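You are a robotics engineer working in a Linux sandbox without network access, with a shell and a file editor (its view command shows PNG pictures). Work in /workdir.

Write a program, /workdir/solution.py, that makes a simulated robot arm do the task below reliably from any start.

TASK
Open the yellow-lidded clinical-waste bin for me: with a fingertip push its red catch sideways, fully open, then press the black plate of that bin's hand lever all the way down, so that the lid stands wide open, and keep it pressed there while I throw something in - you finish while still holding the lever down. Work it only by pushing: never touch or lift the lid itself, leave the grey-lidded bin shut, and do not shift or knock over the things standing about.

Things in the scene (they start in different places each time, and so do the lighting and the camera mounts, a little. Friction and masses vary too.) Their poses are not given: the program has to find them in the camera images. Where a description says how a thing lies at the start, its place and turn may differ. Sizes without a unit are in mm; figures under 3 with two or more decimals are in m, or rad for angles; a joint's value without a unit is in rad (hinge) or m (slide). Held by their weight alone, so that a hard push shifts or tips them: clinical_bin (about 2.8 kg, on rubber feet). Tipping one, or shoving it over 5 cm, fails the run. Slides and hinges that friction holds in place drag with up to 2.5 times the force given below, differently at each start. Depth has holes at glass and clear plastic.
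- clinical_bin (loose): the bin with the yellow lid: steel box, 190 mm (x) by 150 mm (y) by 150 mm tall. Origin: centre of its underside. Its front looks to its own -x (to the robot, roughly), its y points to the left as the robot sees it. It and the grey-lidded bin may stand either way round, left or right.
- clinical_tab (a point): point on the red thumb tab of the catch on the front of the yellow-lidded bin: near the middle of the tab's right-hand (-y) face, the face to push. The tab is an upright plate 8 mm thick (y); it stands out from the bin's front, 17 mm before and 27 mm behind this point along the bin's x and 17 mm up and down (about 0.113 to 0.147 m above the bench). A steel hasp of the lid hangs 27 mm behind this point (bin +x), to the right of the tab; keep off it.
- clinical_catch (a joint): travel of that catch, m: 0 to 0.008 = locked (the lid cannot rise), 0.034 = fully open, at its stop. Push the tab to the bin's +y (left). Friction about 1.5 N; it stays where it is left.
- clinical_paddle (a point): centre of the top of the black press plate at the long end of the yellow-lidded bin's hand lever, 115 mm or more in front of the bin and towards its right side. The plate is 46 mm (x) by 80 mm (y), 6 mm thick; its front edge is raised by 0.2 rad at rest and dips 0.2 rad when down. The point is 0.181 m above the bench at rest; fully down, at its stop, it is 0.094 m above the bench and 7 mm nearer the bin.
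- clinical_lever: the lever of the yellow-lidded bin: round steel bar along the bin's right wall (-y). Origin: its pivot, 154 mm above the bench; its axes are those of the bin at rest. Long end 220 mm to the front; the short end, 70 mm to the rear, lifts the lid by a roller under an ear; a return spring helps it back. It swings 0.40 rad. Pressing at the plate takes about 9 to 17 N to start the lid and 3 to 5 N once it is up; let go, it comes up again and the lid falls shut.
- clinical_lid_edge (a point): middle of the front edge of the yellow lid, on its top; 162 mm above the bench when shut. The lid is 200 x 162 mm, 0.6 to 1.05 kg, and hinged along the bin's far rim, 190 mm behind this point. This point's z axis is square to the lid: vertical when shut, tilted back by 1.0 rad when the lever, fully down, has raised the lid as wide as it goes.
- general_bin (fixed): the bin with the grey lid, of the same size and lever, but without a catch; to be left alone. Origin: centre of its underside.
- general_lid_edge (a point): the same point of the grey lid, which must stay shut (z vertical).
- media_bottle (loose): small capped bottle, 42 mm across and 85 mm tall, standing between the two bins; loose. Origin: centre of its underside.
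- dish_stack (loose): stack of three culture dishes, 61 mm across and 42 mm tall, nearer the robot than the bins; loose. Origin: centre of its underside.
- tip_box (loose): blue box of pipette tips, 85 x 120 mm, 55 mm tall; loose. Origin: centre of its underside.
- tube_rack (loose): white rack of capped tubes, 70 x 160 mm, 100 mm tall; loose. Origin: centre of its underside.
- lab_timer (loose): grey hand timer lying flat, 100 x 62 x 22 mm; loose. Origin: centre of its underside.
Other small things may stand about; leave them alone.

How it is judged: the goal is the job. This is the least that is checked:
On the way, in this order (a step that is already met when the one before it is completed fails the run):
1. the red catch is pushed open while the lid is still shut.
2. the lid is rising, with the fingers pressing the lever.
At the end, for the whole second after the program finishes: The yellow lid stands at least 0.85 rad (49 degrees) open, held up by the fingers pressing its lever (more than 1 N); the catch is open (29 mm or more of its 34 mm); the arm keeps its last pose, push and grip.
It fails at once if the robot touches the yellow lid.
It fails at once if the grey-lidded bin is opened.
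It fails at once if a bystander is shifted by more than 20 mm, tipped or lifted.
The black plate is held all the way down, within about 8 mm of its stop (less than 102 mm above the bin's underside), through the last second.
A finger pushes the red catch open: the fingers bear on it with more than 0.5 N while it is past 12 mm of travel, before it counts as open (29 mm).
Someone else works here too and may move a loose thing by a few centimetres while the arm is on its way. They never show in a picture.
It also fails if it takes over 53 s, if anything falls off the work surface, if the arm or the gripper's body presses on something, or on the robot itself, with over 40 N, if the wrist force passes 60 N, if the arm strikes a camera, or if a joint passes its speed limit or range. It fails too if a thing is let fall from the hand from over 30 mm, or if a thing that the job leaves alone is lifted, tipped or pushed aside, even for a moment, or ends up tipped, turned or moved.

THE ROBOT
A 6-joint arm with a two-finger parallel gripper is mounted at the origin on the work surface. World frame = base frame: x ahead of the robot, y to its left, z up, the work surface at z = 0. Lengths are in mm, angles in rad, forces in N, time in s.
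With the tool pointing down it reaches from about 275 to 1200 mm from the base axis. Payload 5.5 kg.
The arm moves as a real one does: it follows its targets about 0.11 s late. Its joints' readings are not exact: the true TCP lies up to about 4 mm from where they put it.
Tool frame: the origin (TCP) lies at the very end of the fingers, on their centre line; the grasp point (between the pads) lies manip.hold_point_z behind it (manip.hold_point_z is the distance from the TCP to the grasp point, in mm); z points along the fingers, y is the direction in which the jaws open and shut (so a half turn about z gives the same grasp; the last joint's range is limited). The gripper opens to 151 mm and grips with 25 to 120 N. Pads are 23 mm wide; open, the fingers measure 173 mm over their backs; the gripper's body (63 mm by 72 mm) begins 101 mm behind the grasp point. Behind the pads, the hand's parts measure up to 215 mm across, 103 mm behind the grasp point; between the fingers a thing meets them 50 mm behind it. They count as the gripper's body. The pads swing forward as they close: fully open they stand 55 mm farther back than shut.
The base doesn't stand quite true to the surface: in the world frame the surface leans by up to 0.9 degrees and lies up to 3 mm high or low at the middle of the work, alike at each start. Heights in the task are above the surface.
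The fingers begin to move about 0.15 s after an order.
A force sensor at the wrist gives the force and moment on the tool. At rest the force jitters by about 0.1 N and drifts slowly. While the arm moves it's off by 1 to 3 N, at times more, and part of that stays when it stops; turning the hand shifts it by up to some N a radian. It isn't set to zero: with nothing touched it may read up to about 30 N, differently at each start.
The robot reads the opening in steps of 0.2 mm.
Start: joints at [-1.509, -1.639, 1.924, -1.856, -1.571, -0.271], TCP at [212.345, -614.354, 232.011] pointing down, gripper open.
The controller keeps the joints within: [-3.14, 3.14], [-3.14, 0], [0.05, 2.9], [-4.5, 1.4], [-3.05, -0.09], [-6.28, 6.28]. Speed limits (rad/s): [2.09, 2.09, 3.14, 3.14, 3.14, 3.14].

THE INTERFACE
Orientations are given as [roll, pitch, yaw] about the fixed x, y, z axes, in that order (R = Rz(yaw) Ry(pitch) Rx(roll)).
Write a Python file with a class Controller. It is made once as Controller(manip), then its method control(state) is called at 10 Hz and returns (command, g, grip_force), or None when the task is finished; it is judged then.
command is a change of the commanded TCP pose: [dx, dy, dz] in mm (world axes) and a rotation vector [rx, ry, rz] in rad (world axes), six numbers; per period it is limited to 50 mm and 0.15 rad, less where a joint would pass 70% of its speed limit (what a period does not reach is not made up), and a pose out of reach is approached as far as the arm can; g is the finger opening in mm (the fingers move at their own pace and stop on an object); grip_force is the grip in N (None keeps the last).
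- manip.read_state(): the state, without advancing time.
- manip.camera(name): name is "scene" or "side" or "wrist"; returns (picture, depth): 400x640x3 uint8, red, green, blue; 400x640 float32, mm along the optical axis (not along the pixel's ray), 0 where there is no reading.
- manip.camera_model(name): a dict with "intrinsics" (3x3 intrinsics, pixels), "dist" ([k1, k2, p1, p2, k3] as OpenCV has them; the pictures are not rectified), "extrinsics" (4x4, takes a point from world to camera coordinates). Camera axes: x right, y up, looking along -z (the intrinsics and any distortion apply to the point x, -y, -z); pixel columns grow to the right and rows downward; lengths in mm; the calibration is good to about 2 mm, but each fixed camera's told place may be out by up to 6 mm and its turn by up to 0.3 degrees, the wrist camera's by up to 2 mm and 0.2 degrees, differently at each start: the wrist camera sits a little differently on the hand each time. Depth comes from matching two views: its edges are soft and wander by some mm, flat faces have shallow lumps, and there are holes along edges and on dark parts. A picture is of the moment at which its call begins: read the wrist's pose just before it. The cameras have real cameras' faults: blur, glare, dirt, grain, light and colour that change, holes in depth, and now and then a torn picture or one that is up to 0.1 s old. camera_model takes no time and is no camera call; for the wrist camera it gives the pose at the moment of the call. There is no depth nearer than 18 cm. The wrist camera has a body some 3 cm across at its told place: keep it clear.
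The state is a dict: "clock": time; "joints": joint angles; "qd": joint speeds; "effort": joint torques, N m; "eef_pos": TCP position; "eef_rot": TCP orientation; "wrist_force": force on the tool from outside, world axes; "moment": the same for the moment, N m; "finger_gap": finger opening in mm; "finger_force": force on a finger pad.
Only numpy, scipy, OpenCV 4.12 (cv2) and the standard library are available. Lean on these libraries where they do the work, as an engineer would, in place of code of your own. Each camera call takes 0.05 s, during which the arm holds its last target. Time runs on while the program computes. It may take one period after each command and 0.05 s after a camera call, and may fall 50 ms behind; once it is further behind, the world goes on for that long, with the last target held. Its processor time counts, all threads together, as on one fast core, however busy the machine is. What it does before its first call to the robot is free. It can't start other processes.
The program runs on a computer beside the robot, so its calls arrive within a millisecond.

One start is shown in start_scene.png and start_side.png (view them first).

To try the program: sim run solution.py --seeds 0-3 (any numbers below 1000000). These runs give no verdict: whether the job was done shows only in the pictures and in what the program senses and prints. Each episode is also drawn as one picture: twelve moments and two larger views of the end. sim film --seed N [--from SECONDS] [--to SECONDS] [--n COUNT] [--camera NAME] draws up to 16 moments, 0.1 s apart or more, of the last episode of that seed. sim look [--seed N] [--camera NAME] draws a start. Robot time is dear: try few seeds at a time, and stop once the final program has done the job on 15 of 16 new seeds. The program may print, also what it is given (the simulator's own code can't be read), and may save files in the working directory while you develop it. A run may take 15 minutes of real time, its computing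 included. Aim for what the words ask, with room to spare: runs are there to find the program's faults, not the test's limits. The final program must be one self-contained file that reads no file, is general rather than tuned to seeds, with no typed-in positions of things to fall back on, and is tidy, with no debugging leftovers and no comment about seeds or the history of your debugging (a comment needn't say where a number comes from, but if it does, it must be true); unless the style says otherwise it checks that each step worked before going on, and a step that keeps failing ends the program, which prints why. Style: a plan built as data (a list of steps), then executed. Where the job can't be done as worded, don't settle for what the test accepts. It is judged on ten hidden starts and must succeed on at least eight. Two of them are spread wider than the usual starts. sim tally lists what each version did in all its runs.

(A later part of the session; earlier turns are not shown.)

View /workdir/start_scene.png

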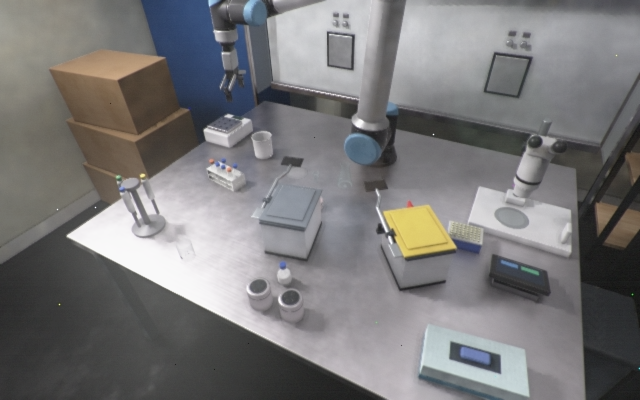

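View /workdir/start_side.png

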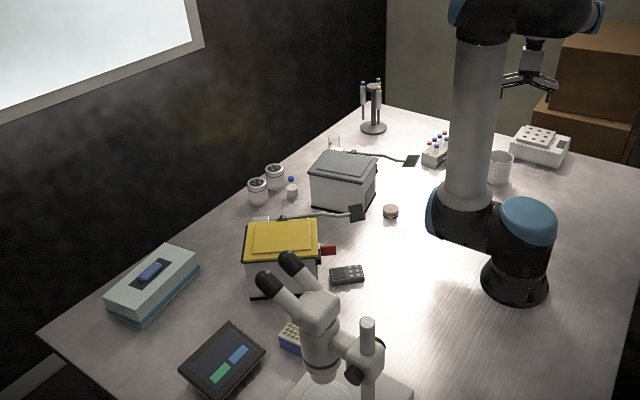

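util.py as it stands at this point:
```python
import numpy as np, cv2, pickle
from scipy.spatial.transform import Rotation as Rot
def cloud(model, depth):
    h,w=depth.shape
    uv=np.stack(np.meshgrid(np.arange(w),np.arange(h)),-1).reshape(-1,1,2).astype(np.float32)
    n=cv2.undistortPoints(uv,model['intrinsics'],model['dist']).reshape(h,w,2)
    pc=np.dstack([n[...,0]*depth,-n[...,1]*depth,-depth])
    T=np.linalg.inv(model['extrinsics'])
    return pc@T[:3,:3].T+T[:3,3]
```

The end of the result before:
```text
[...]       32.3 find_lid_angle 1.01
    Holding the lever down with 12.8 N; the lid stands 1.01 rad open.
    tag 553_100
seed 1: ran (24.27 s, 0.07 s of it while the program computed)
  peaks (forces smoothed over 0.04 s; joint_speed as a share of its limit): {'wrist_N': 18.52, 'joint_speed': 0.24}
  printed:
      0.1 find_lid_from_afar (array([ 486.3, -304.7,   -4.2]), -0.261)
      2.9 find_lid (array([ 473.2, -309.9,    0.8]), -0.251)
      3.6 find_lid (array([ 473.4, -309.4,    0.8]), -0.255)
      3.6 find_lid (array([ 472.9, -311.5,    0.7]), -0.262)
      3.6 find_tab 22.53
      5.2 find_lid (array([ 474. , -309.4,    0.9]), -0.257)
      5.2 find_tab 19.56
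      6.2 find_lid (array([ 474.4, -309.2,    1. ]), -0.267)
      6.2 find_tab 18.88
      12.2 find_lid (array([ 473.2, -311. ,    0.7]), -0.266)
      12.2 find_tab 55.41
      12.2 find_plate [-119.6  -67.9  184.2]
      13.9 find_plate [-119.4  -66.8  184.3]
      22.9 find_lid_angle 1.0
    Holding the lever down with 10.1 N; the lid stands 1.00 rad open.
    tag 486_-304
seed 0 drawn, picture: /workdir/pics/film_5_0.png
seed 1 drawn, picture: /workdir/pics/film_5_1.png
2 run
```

```bash
cd /workdir; cat > tr.py <<'E'
from util import *
import sys
np.set_printoptions(precision=1,suppress=True,linewidth=150)
L=pickle.load(open('data/r_%s.pkl'%sys.argv[1],'rb'))
last=None
for name,st,cmd,fr in L['st']:
    if not any(k in name for k in sys.argv[2:]): continue
    B=Rot.from_euler('z',fr[1]).as_matrix()
    if name!=last: f0=st['wrist_force']; last=name
    print('%-16s %.1f'%(name,st['clock']),(cmd-fr[0])@B,(st['eef_pos']-fr[0])@B,(st['wrist_force']-f0)@B, round(st['finger_force'],1),round(st['finger_gap'],1))
E
python3 tr.py 553_100 push; python3 tr.py 486_-304 push press 'the lid'
```

View /workdir/pics/film_5_0.png

```text
push the catch   7.9 [-36.    7.5 124. ] [-36.    7.4 124. ] [0. 0. 0.] 0.0 0.0
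push the catch   8.0 [-36.    7.5 124. ] [-36.    7.5 124. ] [ 0.3 -0.4  0.2] 0.0 0.0
push the catch   8.1 [-36.    9.5 124. ] [-36.    7.5 124. ] [ 0.1 -0.3 -0. ] 0.0 0.0
push the catch   8.2 [-36.   11.5 124. ] [-36.    7.8 124. ] [-0.  -0.7  0.2] 0.0 0.0
push the catch   8.3 [-36.   13.5 124. ] [-36.    9.4 124. ] [ 0.1 -0.6  0.2] 0.0 0.0
push the catch   8.4 [-36.   15.5 124. ] [-36.   11.4 124.1] [ 0.  -0.6  0.1] 0.0 0.0
push the catch   8.5 [-36.   17.5 124. ] [-36.   13.3 124. ] [-0.1 -0.5 -0.2] 0.0 0.0
push the catch   8.6 [-36.   19.5 124. ] [-36.   15.3 124. ] [ 0.4 -1.2 -0.3] 0.0 0.0
push the catch   8.7 [-36.   21.5 124. ] [-36.   17.3 124. ] [ 0.3 -0.7  0.3] 0.0 0.0
push the catch   8.8 [-36.   23.5 124. ] [-36.   19.2 124. ] [ 0.3 -3.  -0.7] 1.2 -0.0
push the catch   8.9 [-36.   25.5 124. ] [-36.   21.1 124. ] [ 0.3 -3.2  0.3] 1.2 -0.0
push the catch   9.0 [-36.   27.5 124. ] [-36.   23.1 124. ] [ 0.5 -3.3  0.2] 1.2 -0.0
push the catch   9.1 [-36.   29.5 124. ] [-35.9  25.1 124. ] [ 0.7 -3.5 -0.1] 1.2 -0.0
push the catch   9.2 [-36.   31.5 124. ] [-35.9  27.1 124. ] [ 1.  -3.6 -0.4] 1.2 -0.0
push the catch   9.3 [-36.   33.5 124. ] [-35.9  29.1 124. ] [ 1.3 -3.  -0.6] 1.2 -0.0
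push the catch   9.4 [-36.   35.5 124. ] [-35.9  31.1 124. ] [ 1.4 -3.2 -0.6] 1.2 -0.0
push the catch   9.5 [-36.   37.5 124. ] [-35.9  33.1 124. ] [ 1.5 -3.2 -1.1] 1.2 -0.0
push the catch   9.6 [-36.   39.5 124. ] [-35.9  35.1 124. ] [ 2.2 -3.1 -0.8] 1.2 -0.0
push the catch   9.7 [-36.   41.5 124. ] [-35.9  37.1 124. ] [ 1.8 -3.4 -1.3] 1.2 -0.0
push the catch   9.8 [-36.   43.5 124. ] [-35.8  39.1 124. ] [ 2.4 -3.  -1.3] 1.2 -0.0
push the catch   9.9 [-36.   44.1 124. ] [-35.8  41.  124. ] [ 2.  -3.  -1.1] 1.2 -0.0
push the catch   10.0 [-36.   44.7 124. ] [-35.8  42.8 124. ] [ 1.9 -3.  -1.4] 1.2 -0.0
push the catch   10.1 [-36.   45.3 124. ] [-35.9  43.7 124. ] [ 2.6 -2.8 -1.2] 1.2 -0.0
push the catch   10.2 [-36.   45.9 124. ] [-35.9  44.4 124. ] [ 1.9 -3.1 -1.1] 1.2 -0.0
push the catch   10.3 [-36.   46.5 124. ] [-35.8  45.  124. ] [ 2.4 -3.3 -1.2] 1.2 -0.0
push the catch   10.4 [-36.   47.1 124. ] [-35.8  45.5 124. ] [ 2.6 -4.2 -1.3] 1.8 -0.0
push the catch   10.5 [-36.   47.7 124. ] [-35.8  45.9 123.9] [ 2.4 -6.4 -0.6] 2.9 -0.0
push the catch   10.6 [-36.   48.3 124. ] [-35.8  46.5 123.9] [ 2.8 -6.6 -0.7] 3.0 -0.0
push the catch   10.7 [-36.   48.9 124. ] [-35.8  47.1 123.9] [ 2.9 -6.6 -0.5] 3.0 -0.0
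push the catch   10.8 [-36.   49.5 124. ] [-35.8  47.7 123.9] [ 2.8 -6.7 -1. ] 3.0 -0.0
push the catch   10.9 [-36.   50.1 124. ] [-35.8  48.3 124. ] [ 3.1 -6.5 -1. ] 3.0 -0.0
push the catch   11.0 [-36.   50.7 124. ] [-35.8  48.9 124. ] [ 3.1 -6.5 -1.2] 3.0 -0.0
push the catch   11.1 [-36.   51.3 124. ] [-35.8  49.5 124. ] [ 2.8 -6.9 -1.3] 3.0 -0.0
push the catch   11.2 [-36.   51.9 124. ] [-35.8  50.1 123.9] [ 2.5 -6.5 -1.7] 3.0 -0.0
push the catch   11.3 [-36.   52.5 124. ] [-35.8  50.7 123.9] [ 2.8 -7.  -1.4] 3.0 -0.0
push the catch   11.4 [-36.   53.1 124. ] [-35.8  51.2 123.9] [ 3.  -7.  -1.4] 3.0 -0.0
push the catch   11.5 [-36.   53.7 124. ] [-35.8  51.9 124. ] [ 2.9 -6.6 -1.3] 3.0 -0.0
push the catch   11.6 [-36.   54.3 124. ] [-35.8  52.5 124. ] [ 2.8 -6.7 -1.2] 3.0 -0.0
push the catch   11.7 [-36.   54.9 124. ] [-35.8  53.1 123.9] [ 3.  -6.7 -1.1] 3.0 -0.0
push the catch   11.8 [-36.   55.5 124. ] [-35.8  53.7 123.9] [ 3.2 -6.7 -1.4] 3.0 -0.0
push the catch   11.9 [-36.   56.1 124. ] [-35.8  54.2 123.9] [ 3.5 -6.5 -1.1] 3.0 -0.0
push the catch   12.0 [-36.   56.7 124. ] [-35.8  54.9 124. ] [ 3.3 -6.7 -1.5] 3.0 -0.0
push the catch   12.1 [-36.   54.9 124. ] [-35.8  55.5 123.9] [ 3.4 -6.5 -1.2] 3.0 -0.0
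push the catch   12.2 [-36.   51.5 124. ] [-35.7  55.6 124. ] [ 2.8 -4.9 -1.1] 2.2 -0.0
push the catch   12.3 [-36.   49.7 124. ] [-35.9  54.6 124. ] [ 0.1  0.1 -0.3] 0.0 -0.0
push the catch   12.4 [-36.5  49.7 126.4] [-36.  52. 124.] [-0.5 -0.4 -0.4] 0.0 -0.0
push the catch   12.5 [-38.   49.7 133. ] [-36.2  50.1 124.4] [ 0.3 -0.3 -0.8] 0.0 0.0
push the catch   12.6 [-40.1  49.7 142.4] [-36.8  49.7 126.9] [ 0.1 -0.3 -0.5] 0.0 0.0
push the catch   12.7 [-42.7  49.7 153.6] [-38.2  49.6 132.9] [ 0.1 -0.8 -1.1] 0.0 0.0
push the catch   12.8 [-45.3  49.7 165.4] [-40.1  49.6 141.9] [ 0.1 -0.9 -0.9] 0.0 0.0
push the catch   12.9 [-47.9  49.7 176.6] [-42.5  49.7 152.8] [ 0.3 -0.9 -0.8] 0.0 0.0
push the catch   13.0 [-50.   49.7 186. ] [-45.   49.7 164.3] [ 1.  -1.  -0.5] 0.0 0.0
push the catch   13.1 [-51.5  49.7 192.6] [-47.5  49.7 175.4] [-0.4 -0.3  0.3] 0.0 0.0
push the catch   13.2 [-52.   49.7 195. ] [-49.5  49.7 184.9] [ 0.  -0.7  0.6] 0.0 -0.0
push the catch   13.3 [-52.   49.7 197.4] [-50.9  49.8 191.4] [ 0.3 -0.7  0.6] 0.0 0.0
push the catch   13.4 [-52.   49.7 203.4] [-51.7  49.7 194.8] [-0.2 -0.1 -0. ] 0.0 0.0
push the catch   13.5 [-52.   49.7 211.2] [-52.   49.6 197.8] [-0.5 -0.  -0.6] 0.0 0.0
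push the catch   13.6 [-52.   49.7 219. ] [-52.1  49.6 203.3] [-0.2 -0.3 -1.2] 0.0 0.0
push the catch   13.7 [-52.   49.7 225. ] [-52.   49.6 210.6] [-0.3 -0.2 -0.5] 0.0 0.0
push the catch   13.8 [-52.   49.7 227.4] [-51.9  49.7 218.1] [ 0.1 -1.  -0. ] 0.0 0.0
push the catch   18.0 [-36.   33.6 124. ] [-36.   33.5 124. ] [-0.1 -0.3 -0.1] 0.0 0.0
push the catch   18.1 [-36.   33.6 124. ] [-36.   33.6 124. ] [ 0.3 -0.   0.1] 0.0 0.0
push the catch   18.2 [-36.   35.6 124. ] [-36.   33.6 124. ] [ 0.3 -0.2  0.1] 0.0 0.0
push the catch   18.3 [-36.   37.6 124. ] [-36.   33.9 124. ] [ 0.4 -0.7  0. ] 0.0 0.0
push the catch   18.4 [-36.   39.6 124. ] [-36.   35.5 124. ] [ 0.  -0.5  0.1] 0.0 0.0
push the catch   18.5 [-36.   41.6 124. ] [-36.   37.4 124. ] [ 0.2 -0.6  0. ] 0.0 0.0
push the catch   18.6 [-36.   43.6 124. ] [-36.   39.4 124. ] [-0.1 -0.4 -0. ] 0.0 0.0
push the catch   18.7 [-36.   44.2 124. ] [-35.9  41.4 124. ] [ 0.1 -0.4 -0. ] 0.0 0.0
push the catch   18.8 [-36.   44.8 124. ] [-36.   43.2 124. ] [-0.1  0.2 -0.1] 0.0 0.0
push the catch   18.9 [-36.   45.4 124. ] [-36.   44.1 124. ] [ 0.4 -0.3 -0.2] 0.0 0.0
push the catch   19.0 [-36.  46. 124.] [-35.9  44.7 124.1] [ 0.5 -0.7 -0.2] 0.0 0.0
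push the catch   19.1 [-36.   46.6 124. ] [-36.   45.2 124. ] [ 0.7 -3.7  0.5] 1.7 -0.0
push the catch   19.2 [-36.   44.8 124. ] [-35.9  45.5 123.9] [ 0.4 -7.2  1.3] 3.4 -0.0
push the catch   19.3 [-36.   41.4 124. ] [-35.8  45.6 123.9] [ 1.  -4.8  0.4] 2.3 -0.0
push the catch   19.4 [-36.   39.6 124. ] [-35.9  44.5 124. ] [ 0.3 -0.  -0. ] 0.0 -0.0
push the catch   19.5 [-36.5  39.6 126.4] [-36.   41.8 124. ] [ 0.3 -0.4  0.3] 0.0 0.0
push the catch   19.6 [-38.   39.6 133. ] [-36.2  40.  124.4] [ 0.4 -0.2 -0.4] 0.0 0.0
push the catch   19.7 [-40.1  39.6 142.4] [-36.8  39.6 126.9] [ 0.  -0.6 -0.6] 0.0 0.0
push the catch   19.8 [-42.7  39.6 153.6] [-38.2  39.5 132.9] [ 0.2 -0.9 -0.5] 0.0 0.0
push the catch   19.9 [-45.3  39.6 165.4] [-40.1  39.5 142. ] [ 0.5 -0.8 -0.4] 0.0 0.0
push the catch   20.0 [-47.9  39.6 176.6] [-42.5  39.6 152.8] [ 0.1 -0.2 -1.1] 0.0 0.0
push the catch   20.1 [-50.   39.6 186. ] [-45.   39.6 164.4] [ 0.6 -0.5 -0.2] 0.0 0.0
push the catch   20.2 [-51.5  39.6 192.6] [-47.4  39.6 175.5] [-0.2 -0.9  0.4] 0.0 0.0
push the catch   20.3 [-52.   39.6 195. ] [-49.5  39.7 184.9] [ 0.5 -0.1  0.4] 0.0 0.0
push the catch   7.2 [-36.   -1.1 124. ] [-36.   -1.1 124. ] [0. 0. 0.] 0.0 0.0
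push the catch   7.3 [-36.   -1.1 124. ] [-36.   -1.1 124. ] [ 0.  -0.2 -0.1] 0.0 0.0
push the catch   7.4 [-36.    0.9 124. ] [-36.   -1.1 124. ] [-0.2  0.  -0.1] 0.0 0.0
push the catch   7.5 [-36.    2.9 124. ] [-36.   -0.8 124. ] [-0.1 -0.4  0.3] 0.0 0.0
push the catch   7.6 [-36.    4.9 124. ] [-36.    0.8 124. ] [-0.2 -0.3 -0. ] 0.0 0.0
push the catch   7.7 [-36.    6.9 124. ] [-36.    2.7 124. ] [ 0.1 -0.4 -0.1] 0.0 0.0
push the catch   7.8 [-36.    8.9 124. ] [-36.    4.7 124. ] [ 0.  -0.2  0.3] 0.0 0.0
push the catch   7.9 [-36.   10.9 124. ] [-36.    6.7 124. ] [-0.  -0.  -0.3] 0.0 0.0
push the catch   8.0 [-36.   12.9 124. ] [-36.    8.6 124. ] [ 1.1 -2.1 -1.5] 1.0 -0.0
push the catch   8.1 [-36.   14.9 124. ] [-36.   10.5 124.1] [ 0.6 -1.9 -1.5] 1.0 -0.0
push the catch   8.2 [-36.   16.9 124. ] [-36.   12.6 124.1] [ 1.1 -1.9 -1.6] 1.0 -0.0
push the catch   8.3 [-36.   18.9 124. ] [-36.   14.6 124. ] [ 0.7 -2.2 -1.9] 1.0 -0.0
push the catch   8.4 [-36.   20.9 124. ] [-36.   16.6 124.1] [ 0.9 -2.2 -1.2] 1.0 -0.0
push the catch   8.5 [-36.   22.9 124. ] [-35.9  18.6 124.1] [ 1.3 -2.  -2. ] 1.0 -0.0
push the catch   8.6 [-36.   24.9 124. ] [-36.   20.5 124.1] [ 1.3 -2.2 -1.9] 1.0 -0.0
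push the catch   8.7 [-36.   26.9 124. ] [-35.9  22.6 124.1] [ 1.2 -2.2 -1.9] 1.0 -0.0
push the catch   8.8 [-36.   28.9 124. ] [-35.9  24.5 124.1] [ 1.4 -2.  -1.9] 1.0 -0.0
push the catch   8.9 [-36.   30.9 124. ] [-35.9  26.6 124.1] [ 1.2 -2.2 -1.2] 1.0 -0.0
push the catch   9.0 [-36.   32.9 124. ] [-35.9  28.5 124.1] [ 1.  -2.2 -1.8] 1.0 -0.0
push the catch   9.1 [-36.   34.9 124. ] [-35.9  30.5 124.1] [ 1.4 -2.4 -1.6] 1.0 -0.0
push the catch   9.2 [-36.   36.9 124. ] [-35.9  32.5 124.1] [ 1.8 -2.1 -1.5] 1.0 -0.0
push the catch   9.3 [-36.   38.9 124. ] [-35.9  34.5 124.1] [ 1.4 -1.9 -1.7] 1.0 -0.0
push the catch   9.4 [-36.   39.5 124. ] [-35.9  36.6 124.1] [ 1.4 -2.7 -1.4] 1.0 -0.0
push the catch   9.5 [-36.   40.1 124. ] [-35.9  38.3 124.1] [ 1.5 -2.  -1.2] 0.9 -0.0
push the catch   9.6 [-36.   40.7 124. ] [-35.9  39.2 124.1] [ 1.6 -1.8 -1.1] 0.9 -0.0
push the catch   9.7 [-36.   41.3 124. ] [-35.9  39.9 124.1] [ 1.6 -1.8 -1.2] 0.9 -0.0
push the catch   9.8 [-36.   41.9 124. ] [-35.9  40.5 124.1] [ 1.3 -2.  -0.9] 0.9 -0.0
push the catch   9.9 [-36.   42.5 124. ] [-35.9  41.1 124.1] [ 1.5 -2.  -1.2] 0.9 -0.0
push the catch   10.0 [-36.   43.1 124. ] [-35.9  41.6 124.2] [ 2.2 -3.9 -2.8] 1.9 -0.0
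push the catch   10.1 [-36.   41.3 124. ] [-35.9  41.9 124.2] [ 3.4 -6.4 -4.6] 3.1 -0.0
push the catch   10.2 [-36.   37.9 124. ] [-35.9  42.1 124.1] [ 2.5 -4.5 -3.1] 2.3 -0.0
push the catch   10.3 [-36.   36.1 124. ] [-36.  41. 124.] [ 0.  -0.1 -0.3] 0.0 -0.0
push the catch   10.4 [-36.5  36.1 126.4] [-36.   38.4 124. ] [ 0.1 -0.1 -0. ] 0.0 0.0
push the catch   10.5 [-38.   36.1 133. ] [-36.2  36.6 124.4] [ 0.2 -0.1 -0.6] 0.0 0.0
push the catch   10.6 [-40.1  36.1 142.4] [-36.8  36.2 126.9] [-0.1  0.  -1.3] 0.0 0.0
push the catch   10.7 [-42.7  36.1 153.6] [-38.2  36.1 133. ] [-0.3 -0.5 -0.9] 0.0 0.0
push the catch   10.8 [-45.3  36.1 165.4] [-40.2  36.1 141.9] [-0.7  0.4 -0.7] 0.0 0.0
push the catch   10.9 [-47.9  36.1 176.6] [-42.5  36.1 152.8] [-0.4 -0.1 -0.2] 0.0 0.0
push the catch   11.0 [-50.   36.1 186. ] [-45.   36.  164.4] [ 0.3 -0.1  0.6] 0.0 0.0
push the catch   11.1 [-51.5  36.1 192.6] [-47.5  36.  175.4] [-0.9 -0.2  0.9] 0.0 -0.0
push the catch   11.2 [-52.   36.1 195. ] [-49.6  36.  184.8] [-0.4 -0.3  0.5] 0.0 0.0
press the lever  14.9 [-119.4  -66.8  196.3] [-119.4  -66.8  196.3] [0. 0. 0.] 0.0 0.0
press the lever  15.0 [-119.4  -66.8  196.3] [-119.4  -66.8  196.3] [ 0.   0.  -0.1] 0.0 0.0
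press the lever  15.1 [-117.8  -66.8  195.1] [-119.4  -66.8  196.3] [-0.1  0.1  0.1] 0.0 0.0
press the lever  15.2 [-118.   -66.8  193.9] [-119.1  -66.8  196.1] [-0.3  0.2 -0.1] 0.0 0.0
press the lever  15.3 [-118.2  -66.8  192.7] [-118.2  -66.8  195.1] [ 0.3  0.1 -0.3] 0.0 0.0
press the lever  15.4 [-118.4  -66.8  191.5] [-118.   -66.8  194. ] [ 0.3 -0.1  0.3] 0.0 0.0
press the lever  15.5 [-118.6  -66.8  190.3] [-118.2  -66.8  192.8] [-0.1  0.2 -0.1] 0.0 0.0
press the lever  15.6 [-118.8  -66.8  189.1] [-118.4  -66.8  191.6] [-0.1 -0.  -0.4] 0.0 -0.0
press the lever  15.7 [-119.   -66.8  187.9] [-118.6  -66.8  190.4] [-0.   0.  -0.2] 0.0 0.0
press the lever  15.8 [-119.1  -66.8  186.7] [-118.8  -66.8  189.2] [-0.1  0.4 -0.4] 0.0 -0.0
press the lever  15.9 [-119.3  -66.8  185.5] [-119.   -66.8  188. ] [-0.2  0.3 -0.2] 0.0 0.0
press the lever  16.0 [-119.4  -66.8  184.3] [-119.1  -66.8  186.8] [-0.3  0.1  0.2] 0.0 0.0
press the lever  16.1 [-119.6  -66.8  183.1] [-119.2  -66.8  185.6] [-0.3  0.1  1.1] 0.5 0.0
press the lever  16.2 [-119.7  -66.8  181.9] [-119.4  -66.9  184.4] [-0.7  0.4  1.5] 0.7 0.0
press the lever  16.3 [-119.8  -66.8  180.7] [-119.5  -66.9  183.3] [-0.6  0.9  3.1] 1.4 0.0
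press the lever  16.4 [-120.   -66.8  179.5] [-119.6  -67.   182.2] [-1.3  1.   5.2] 2.4 0.0
press the lever  16.5 [-120.1  -66.8  178.3] [-119.7  -67.   181.1] [-2.8  1.9  7.7] 3.7 0.0
press the lever  16.6 [-120.2  -66.8  177.1] [-119.8  -67.1  180.1] [-4.1  2.7 11.2] 5.1 0.0
press the lever  16.7 [-120.3  -66.8  175.9] [-120.   -67.2  179.1] [-5.9  3.4 14.4] 6.5 0.0
press the lever  16.8 [-120.5  -66.8  173.7] [-120.1  -67.2  178. ] [-6.3  3.5 14.5] 6.7 0.0
press the lever  16.9 [-120.6  -66.8  171.5] [-120.2  -67.3  176.6] [-6.5  3.8 15.4] 6.9 0.0
press the lever  17.0 [-120.8  -66.8  169.3] [-120.4  -67.3  174.7] [-7.   3.7 15.4] 6.9 0.0
press the lever  17.1 [-120.9  -66.8  167.1] [-120.6  -67.2  172.4] [-7.4  4.1 15.7] 7.1 0.0
press the lever  17.2 [-121.   -66.8  164.9] [-120.7  -67.3  170.2] [-8.1  4.2 15.3] 7.2 0.0
press the lever  17.3 [-121.   -66.8  162.7] [-120.9  -67.2  168. ] [-8.   3.7 15.2] 7.2 0.0
press the lever  17.4 [-121.1  -66.8  160.5] [-121.   -67.2  165.8] [-8.4  3.7 15.5] 7.3 0.0
press the lever  17.5 [-121.1  -66.8  158.3] [-121.1  -67.2  163.6] [-8.6  3.9 15.8] 7.3 0.0
press the lever  17.6 [-121.1  -66.8  156.1] [-121.2  -67.2  161.4] [-9.5  4.1 15.6] 7.2 0.0
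press the lever  17.7 [-121.1  -66.8  153.9] [-121.3  -67.2  159.1] [-9.4  4.6 15.5] 7.2 0.0
press the lever  17.8 [-121.   -66.8  151.7] [-121.3  -67.2  156.9] [-9.6  4.1 14.9] 7.0 0.0
press the lever  17.9 [-121.   -66.8  149.5] [-121.3  -67.1  154.6] [-10.    3.9  14.7] 6.9 0.0
press the lever  18.0 [-120.9  -66.8  147.3] [-121.3  -67.1  152.3] [-9.8  3.9 14.1] 6.8 0.0
press the lever  18.1 [-120.8  -66.8  145.1] [-121.3  -67.1  150.1] [-9.7  3.7 13.8] 6.5 0.0
press the lever  18.2 [-120.6  -66.8  142.9] [-121.2  -67.1  147.9] [-10.3   3.4  13.4] 6.3 0.0
press the lever  18.3 [-120.5  -66.8  140.7] [-121.2  -67.   145.6] [-10.3   3.6  12.7] 6.0 0.0
press the lever  18.4 [-120.3  -66.8  138.5] [-121.1  -67.   143.4] [-10.7   3.4  12.1] 5.8 0.0
press the lever  18.5 [-120.1  -66.8  136.3] [-121.   -67.   141.1] [-10.8   3.2  11.8] 5.5 0.0
press the lever  18.6 [-119.9  -66.8  134.1] [-120.8  -67.   138.8] [-10.5   2.6  10.4] 5.2 0.0
press the lever  18.7 [-119.6  -66.8  131.9] [-120.6  -67.   136.6] [-10.    2.4  10.2] 5.1 0.0
press the lever  18.8 [-119.4  -66.8  129.7] [-120.4  -66.9  134.4] [-9.8  2.7 10.5] 5.2 0.0
press the lever  18.9 [-119.1  -66.8  127.5] [-120.1  -67.   132.2] [-9.8  2.6  9.7] 4.9 0.0
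press the lever  19.0 [-118.8  -66.8  125.3] [-119.8  -67.   130. ] [-9.9  2.2  9.3] 4.6 0.0
press the lever  19.1 [-118.4  -66.8  123.1] [-119.5  -66.9  127.8] [-9.7  1.6  8.1] 4.4 0.0
press the lever  19.2 [-118.1  -66.8  120.9] [-119.2  -66.9  125.5] [-8.9  1.8  7.9] 4.1 0.0
press the lever  19.3 [-117.7  -66.8  118.7] [-118.9  -66.9  123.3] [-8.7  1.5  7.3] 4.0 0.0
press the lever  19.4 [-117.3  -66.8  116.5] [-118.5  -66.9  121.1] [-8.3  1.6  7. ] 3.8 0.0
press the lever  19.5 [-116.8  -66.8  114.3] [-118.2  -66.9  118.9] [-8.   1.   6.5] 3.7 0.0
press the lever  19.6 [-116.4  -66.8  112.1] [-117.8  -66.9  116.7] [-8.1  1.2  6.4] 3.5 0.0
press the lever  19.7 [-115.9  -66.8  109.9] [-117.3  -66.9  114.5] [-8.   1.2  5.7] 3.3 0.0
press the lever  19.8 [-115.4  -66.8  107.7] [-116.9  -66.9  112.3] [-7.   0.9  5.6] 3.2 0.0
press the lever  19.9 [-115.3  -66.8  107.2] [-116.4  -66.9  110.1] [-7.1  0.8  4.7] 3.0 0.0
press the lever  20.0 [-115.2  -66.8  106.7] [-115.9  -66.9  108.1] [-6.4  0.7  4.2] 2.8 0.0
press the lever  20.1 [-115.1  -66.8  106.2] [-115.7  -66.8  107.2] [-6.7  0.8  4.5] 2.7 0.0
press the lever  20.2 [-115.   -66.8  105.7] [-115.6  -66.9  106.7] [-6.3  1.1  4.8] 2.7 0.0
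press the lever  20.3 [-114.8  -66.8  105.2] [-115.5  -66.9  106.2] [-6.5  0.8  4.6] 2.8 0.0
press the lever  20.4 [-114.7  -66.8  104.7] [-115.3  -66.9  105.7] [-6.  1.  4.] 2.6 0.0
press the lever  20.5 [-114.6  -66.8  104.2] [-115.2  -66.9  105.2] [-6.1  0.8  4.3] 2.6 0.0
press the lever  20.6 [-114.5  -66.8  103.7] [-115.1  -66.8  104.7] [-6.2  0.3  4.3] 2.7 0.0
press the lever  20.7 [-114.3  -66.8  103.2] [-115.   -66.9  104.2] [-6.3  0.2  4.4] 2.6 0.0
press the lever  20.8 [-114.2  -66.8  102.7] [-114.9  -66.9  103.7] [-6.2  0.5  4.5] 2.6 0.0
press the lever  20.9 [-114.1  -66.8  102.2] [-114.8  -66.9  103.2] [-6.3  0.4  4.5] 2.7 0.0
press the lever  21.0 [-114.   -66.8  101.7] [-114.6  -66.9  102.7] [-6.   0.5  4. ] 2.5 0.0
press the lever  21.1 [-113.8  -66.8  101.2] [-114.5  -66.9  102.2] [-6.3  0.5  4.4] 2.7 0.0
press the lever  21.2 [-113.7  -66.8  100.7] [-114.4  -66.9  101.7] [-6.   0.4  3.6] 2.5 0.0
press the lever  21.3 [-113.6  -66.8  100.2] [-114.2  -66.9  101.2] [-6.1  0.6  4.1] 2.6 0.0
press the lever  21.4 [-113.4  -66.8   99.7] [-114.1  -66.9  100.7] [-5.6  0.5  4.1] 2.4 0.0
press the lever  21.5 [-113.3  -66.8   99.2] [-113.9  -66.9  100.2] [-6.   0.6  4.2] 2.6 0.0
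press the lever  21.6 [-113.1  -66.8   98.7] [-113.8  -66.9   99.7] [-5.8  0.3  3.7] 2.4 0.0
press the lever  21.7 [-113.   -66.8   98.2] [-113.7  -66.9   99.2] [-6.1  0.2  4.5] 2.6 0.0
press the lever  21.8 [-112.9  -66.8   97.7] [-113.5  -66.9   98.7] [-5.7  0.7  4.1] 2.4 0.0
press the lever  21.9 [-112.7  -66.8   97.2] [-113.4  -66.9   98.2] [-6.1  0.3  3.8] 2.5 0.0
press the lever  22.0 [-112.6  -66.8   96.7] [-113.2  -66.9   97.7] [-6.   0.4  3.8] 2.4 0.0
press the lever  22.1 [-112.4  -66.8   96.2] [-113.1  -66.9   97.2] [-6.7  0.6  4.9] 3.1 0.0
check the lid    22.2 [-112.4  -66.8   96.2] [-113.   -66.9   96.7] [0. 0. 0.] 4.5 0.0
check the lid    22.3 [-112.4  -66.8   96.2] [-112.9  -67.    96.4] [-1.5  0.7  1.5] 5.6 0.0
check the lid    22.4 [-112.4  -66.8   96.2] [-112.9  -67.    96.3] [-1.8  0.8  2. ] 5.8 0.0
check the lid    22.5 [-112.4  -66.8   96.2] [-112.9  -67.    96.3] [-2.   0.6  2.4] 5.9 0.0
check the lid    22.6 [-112.4  -66.8   96.2] [-112.9  -67.    96.3] [-2.   0.6  2.3] 5.9 0.0
check the lid    22.7 [-112.4  -66.8   96.2] [-112.9  -67.    96.3] [-1.7  0.9  2.3] 5.9 0.0
check the lid    22.8 [-112.4  -66.8   96.2] [-112.9  -67.    96.3] [-1.8  0.8  2.2] 5.9 0.0
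check the lid    22.9 [-112.4  -66.8   96.2] [-112.9  -67.    96.3] [-1.7  0.7  2.4] 5.9 0.0
```

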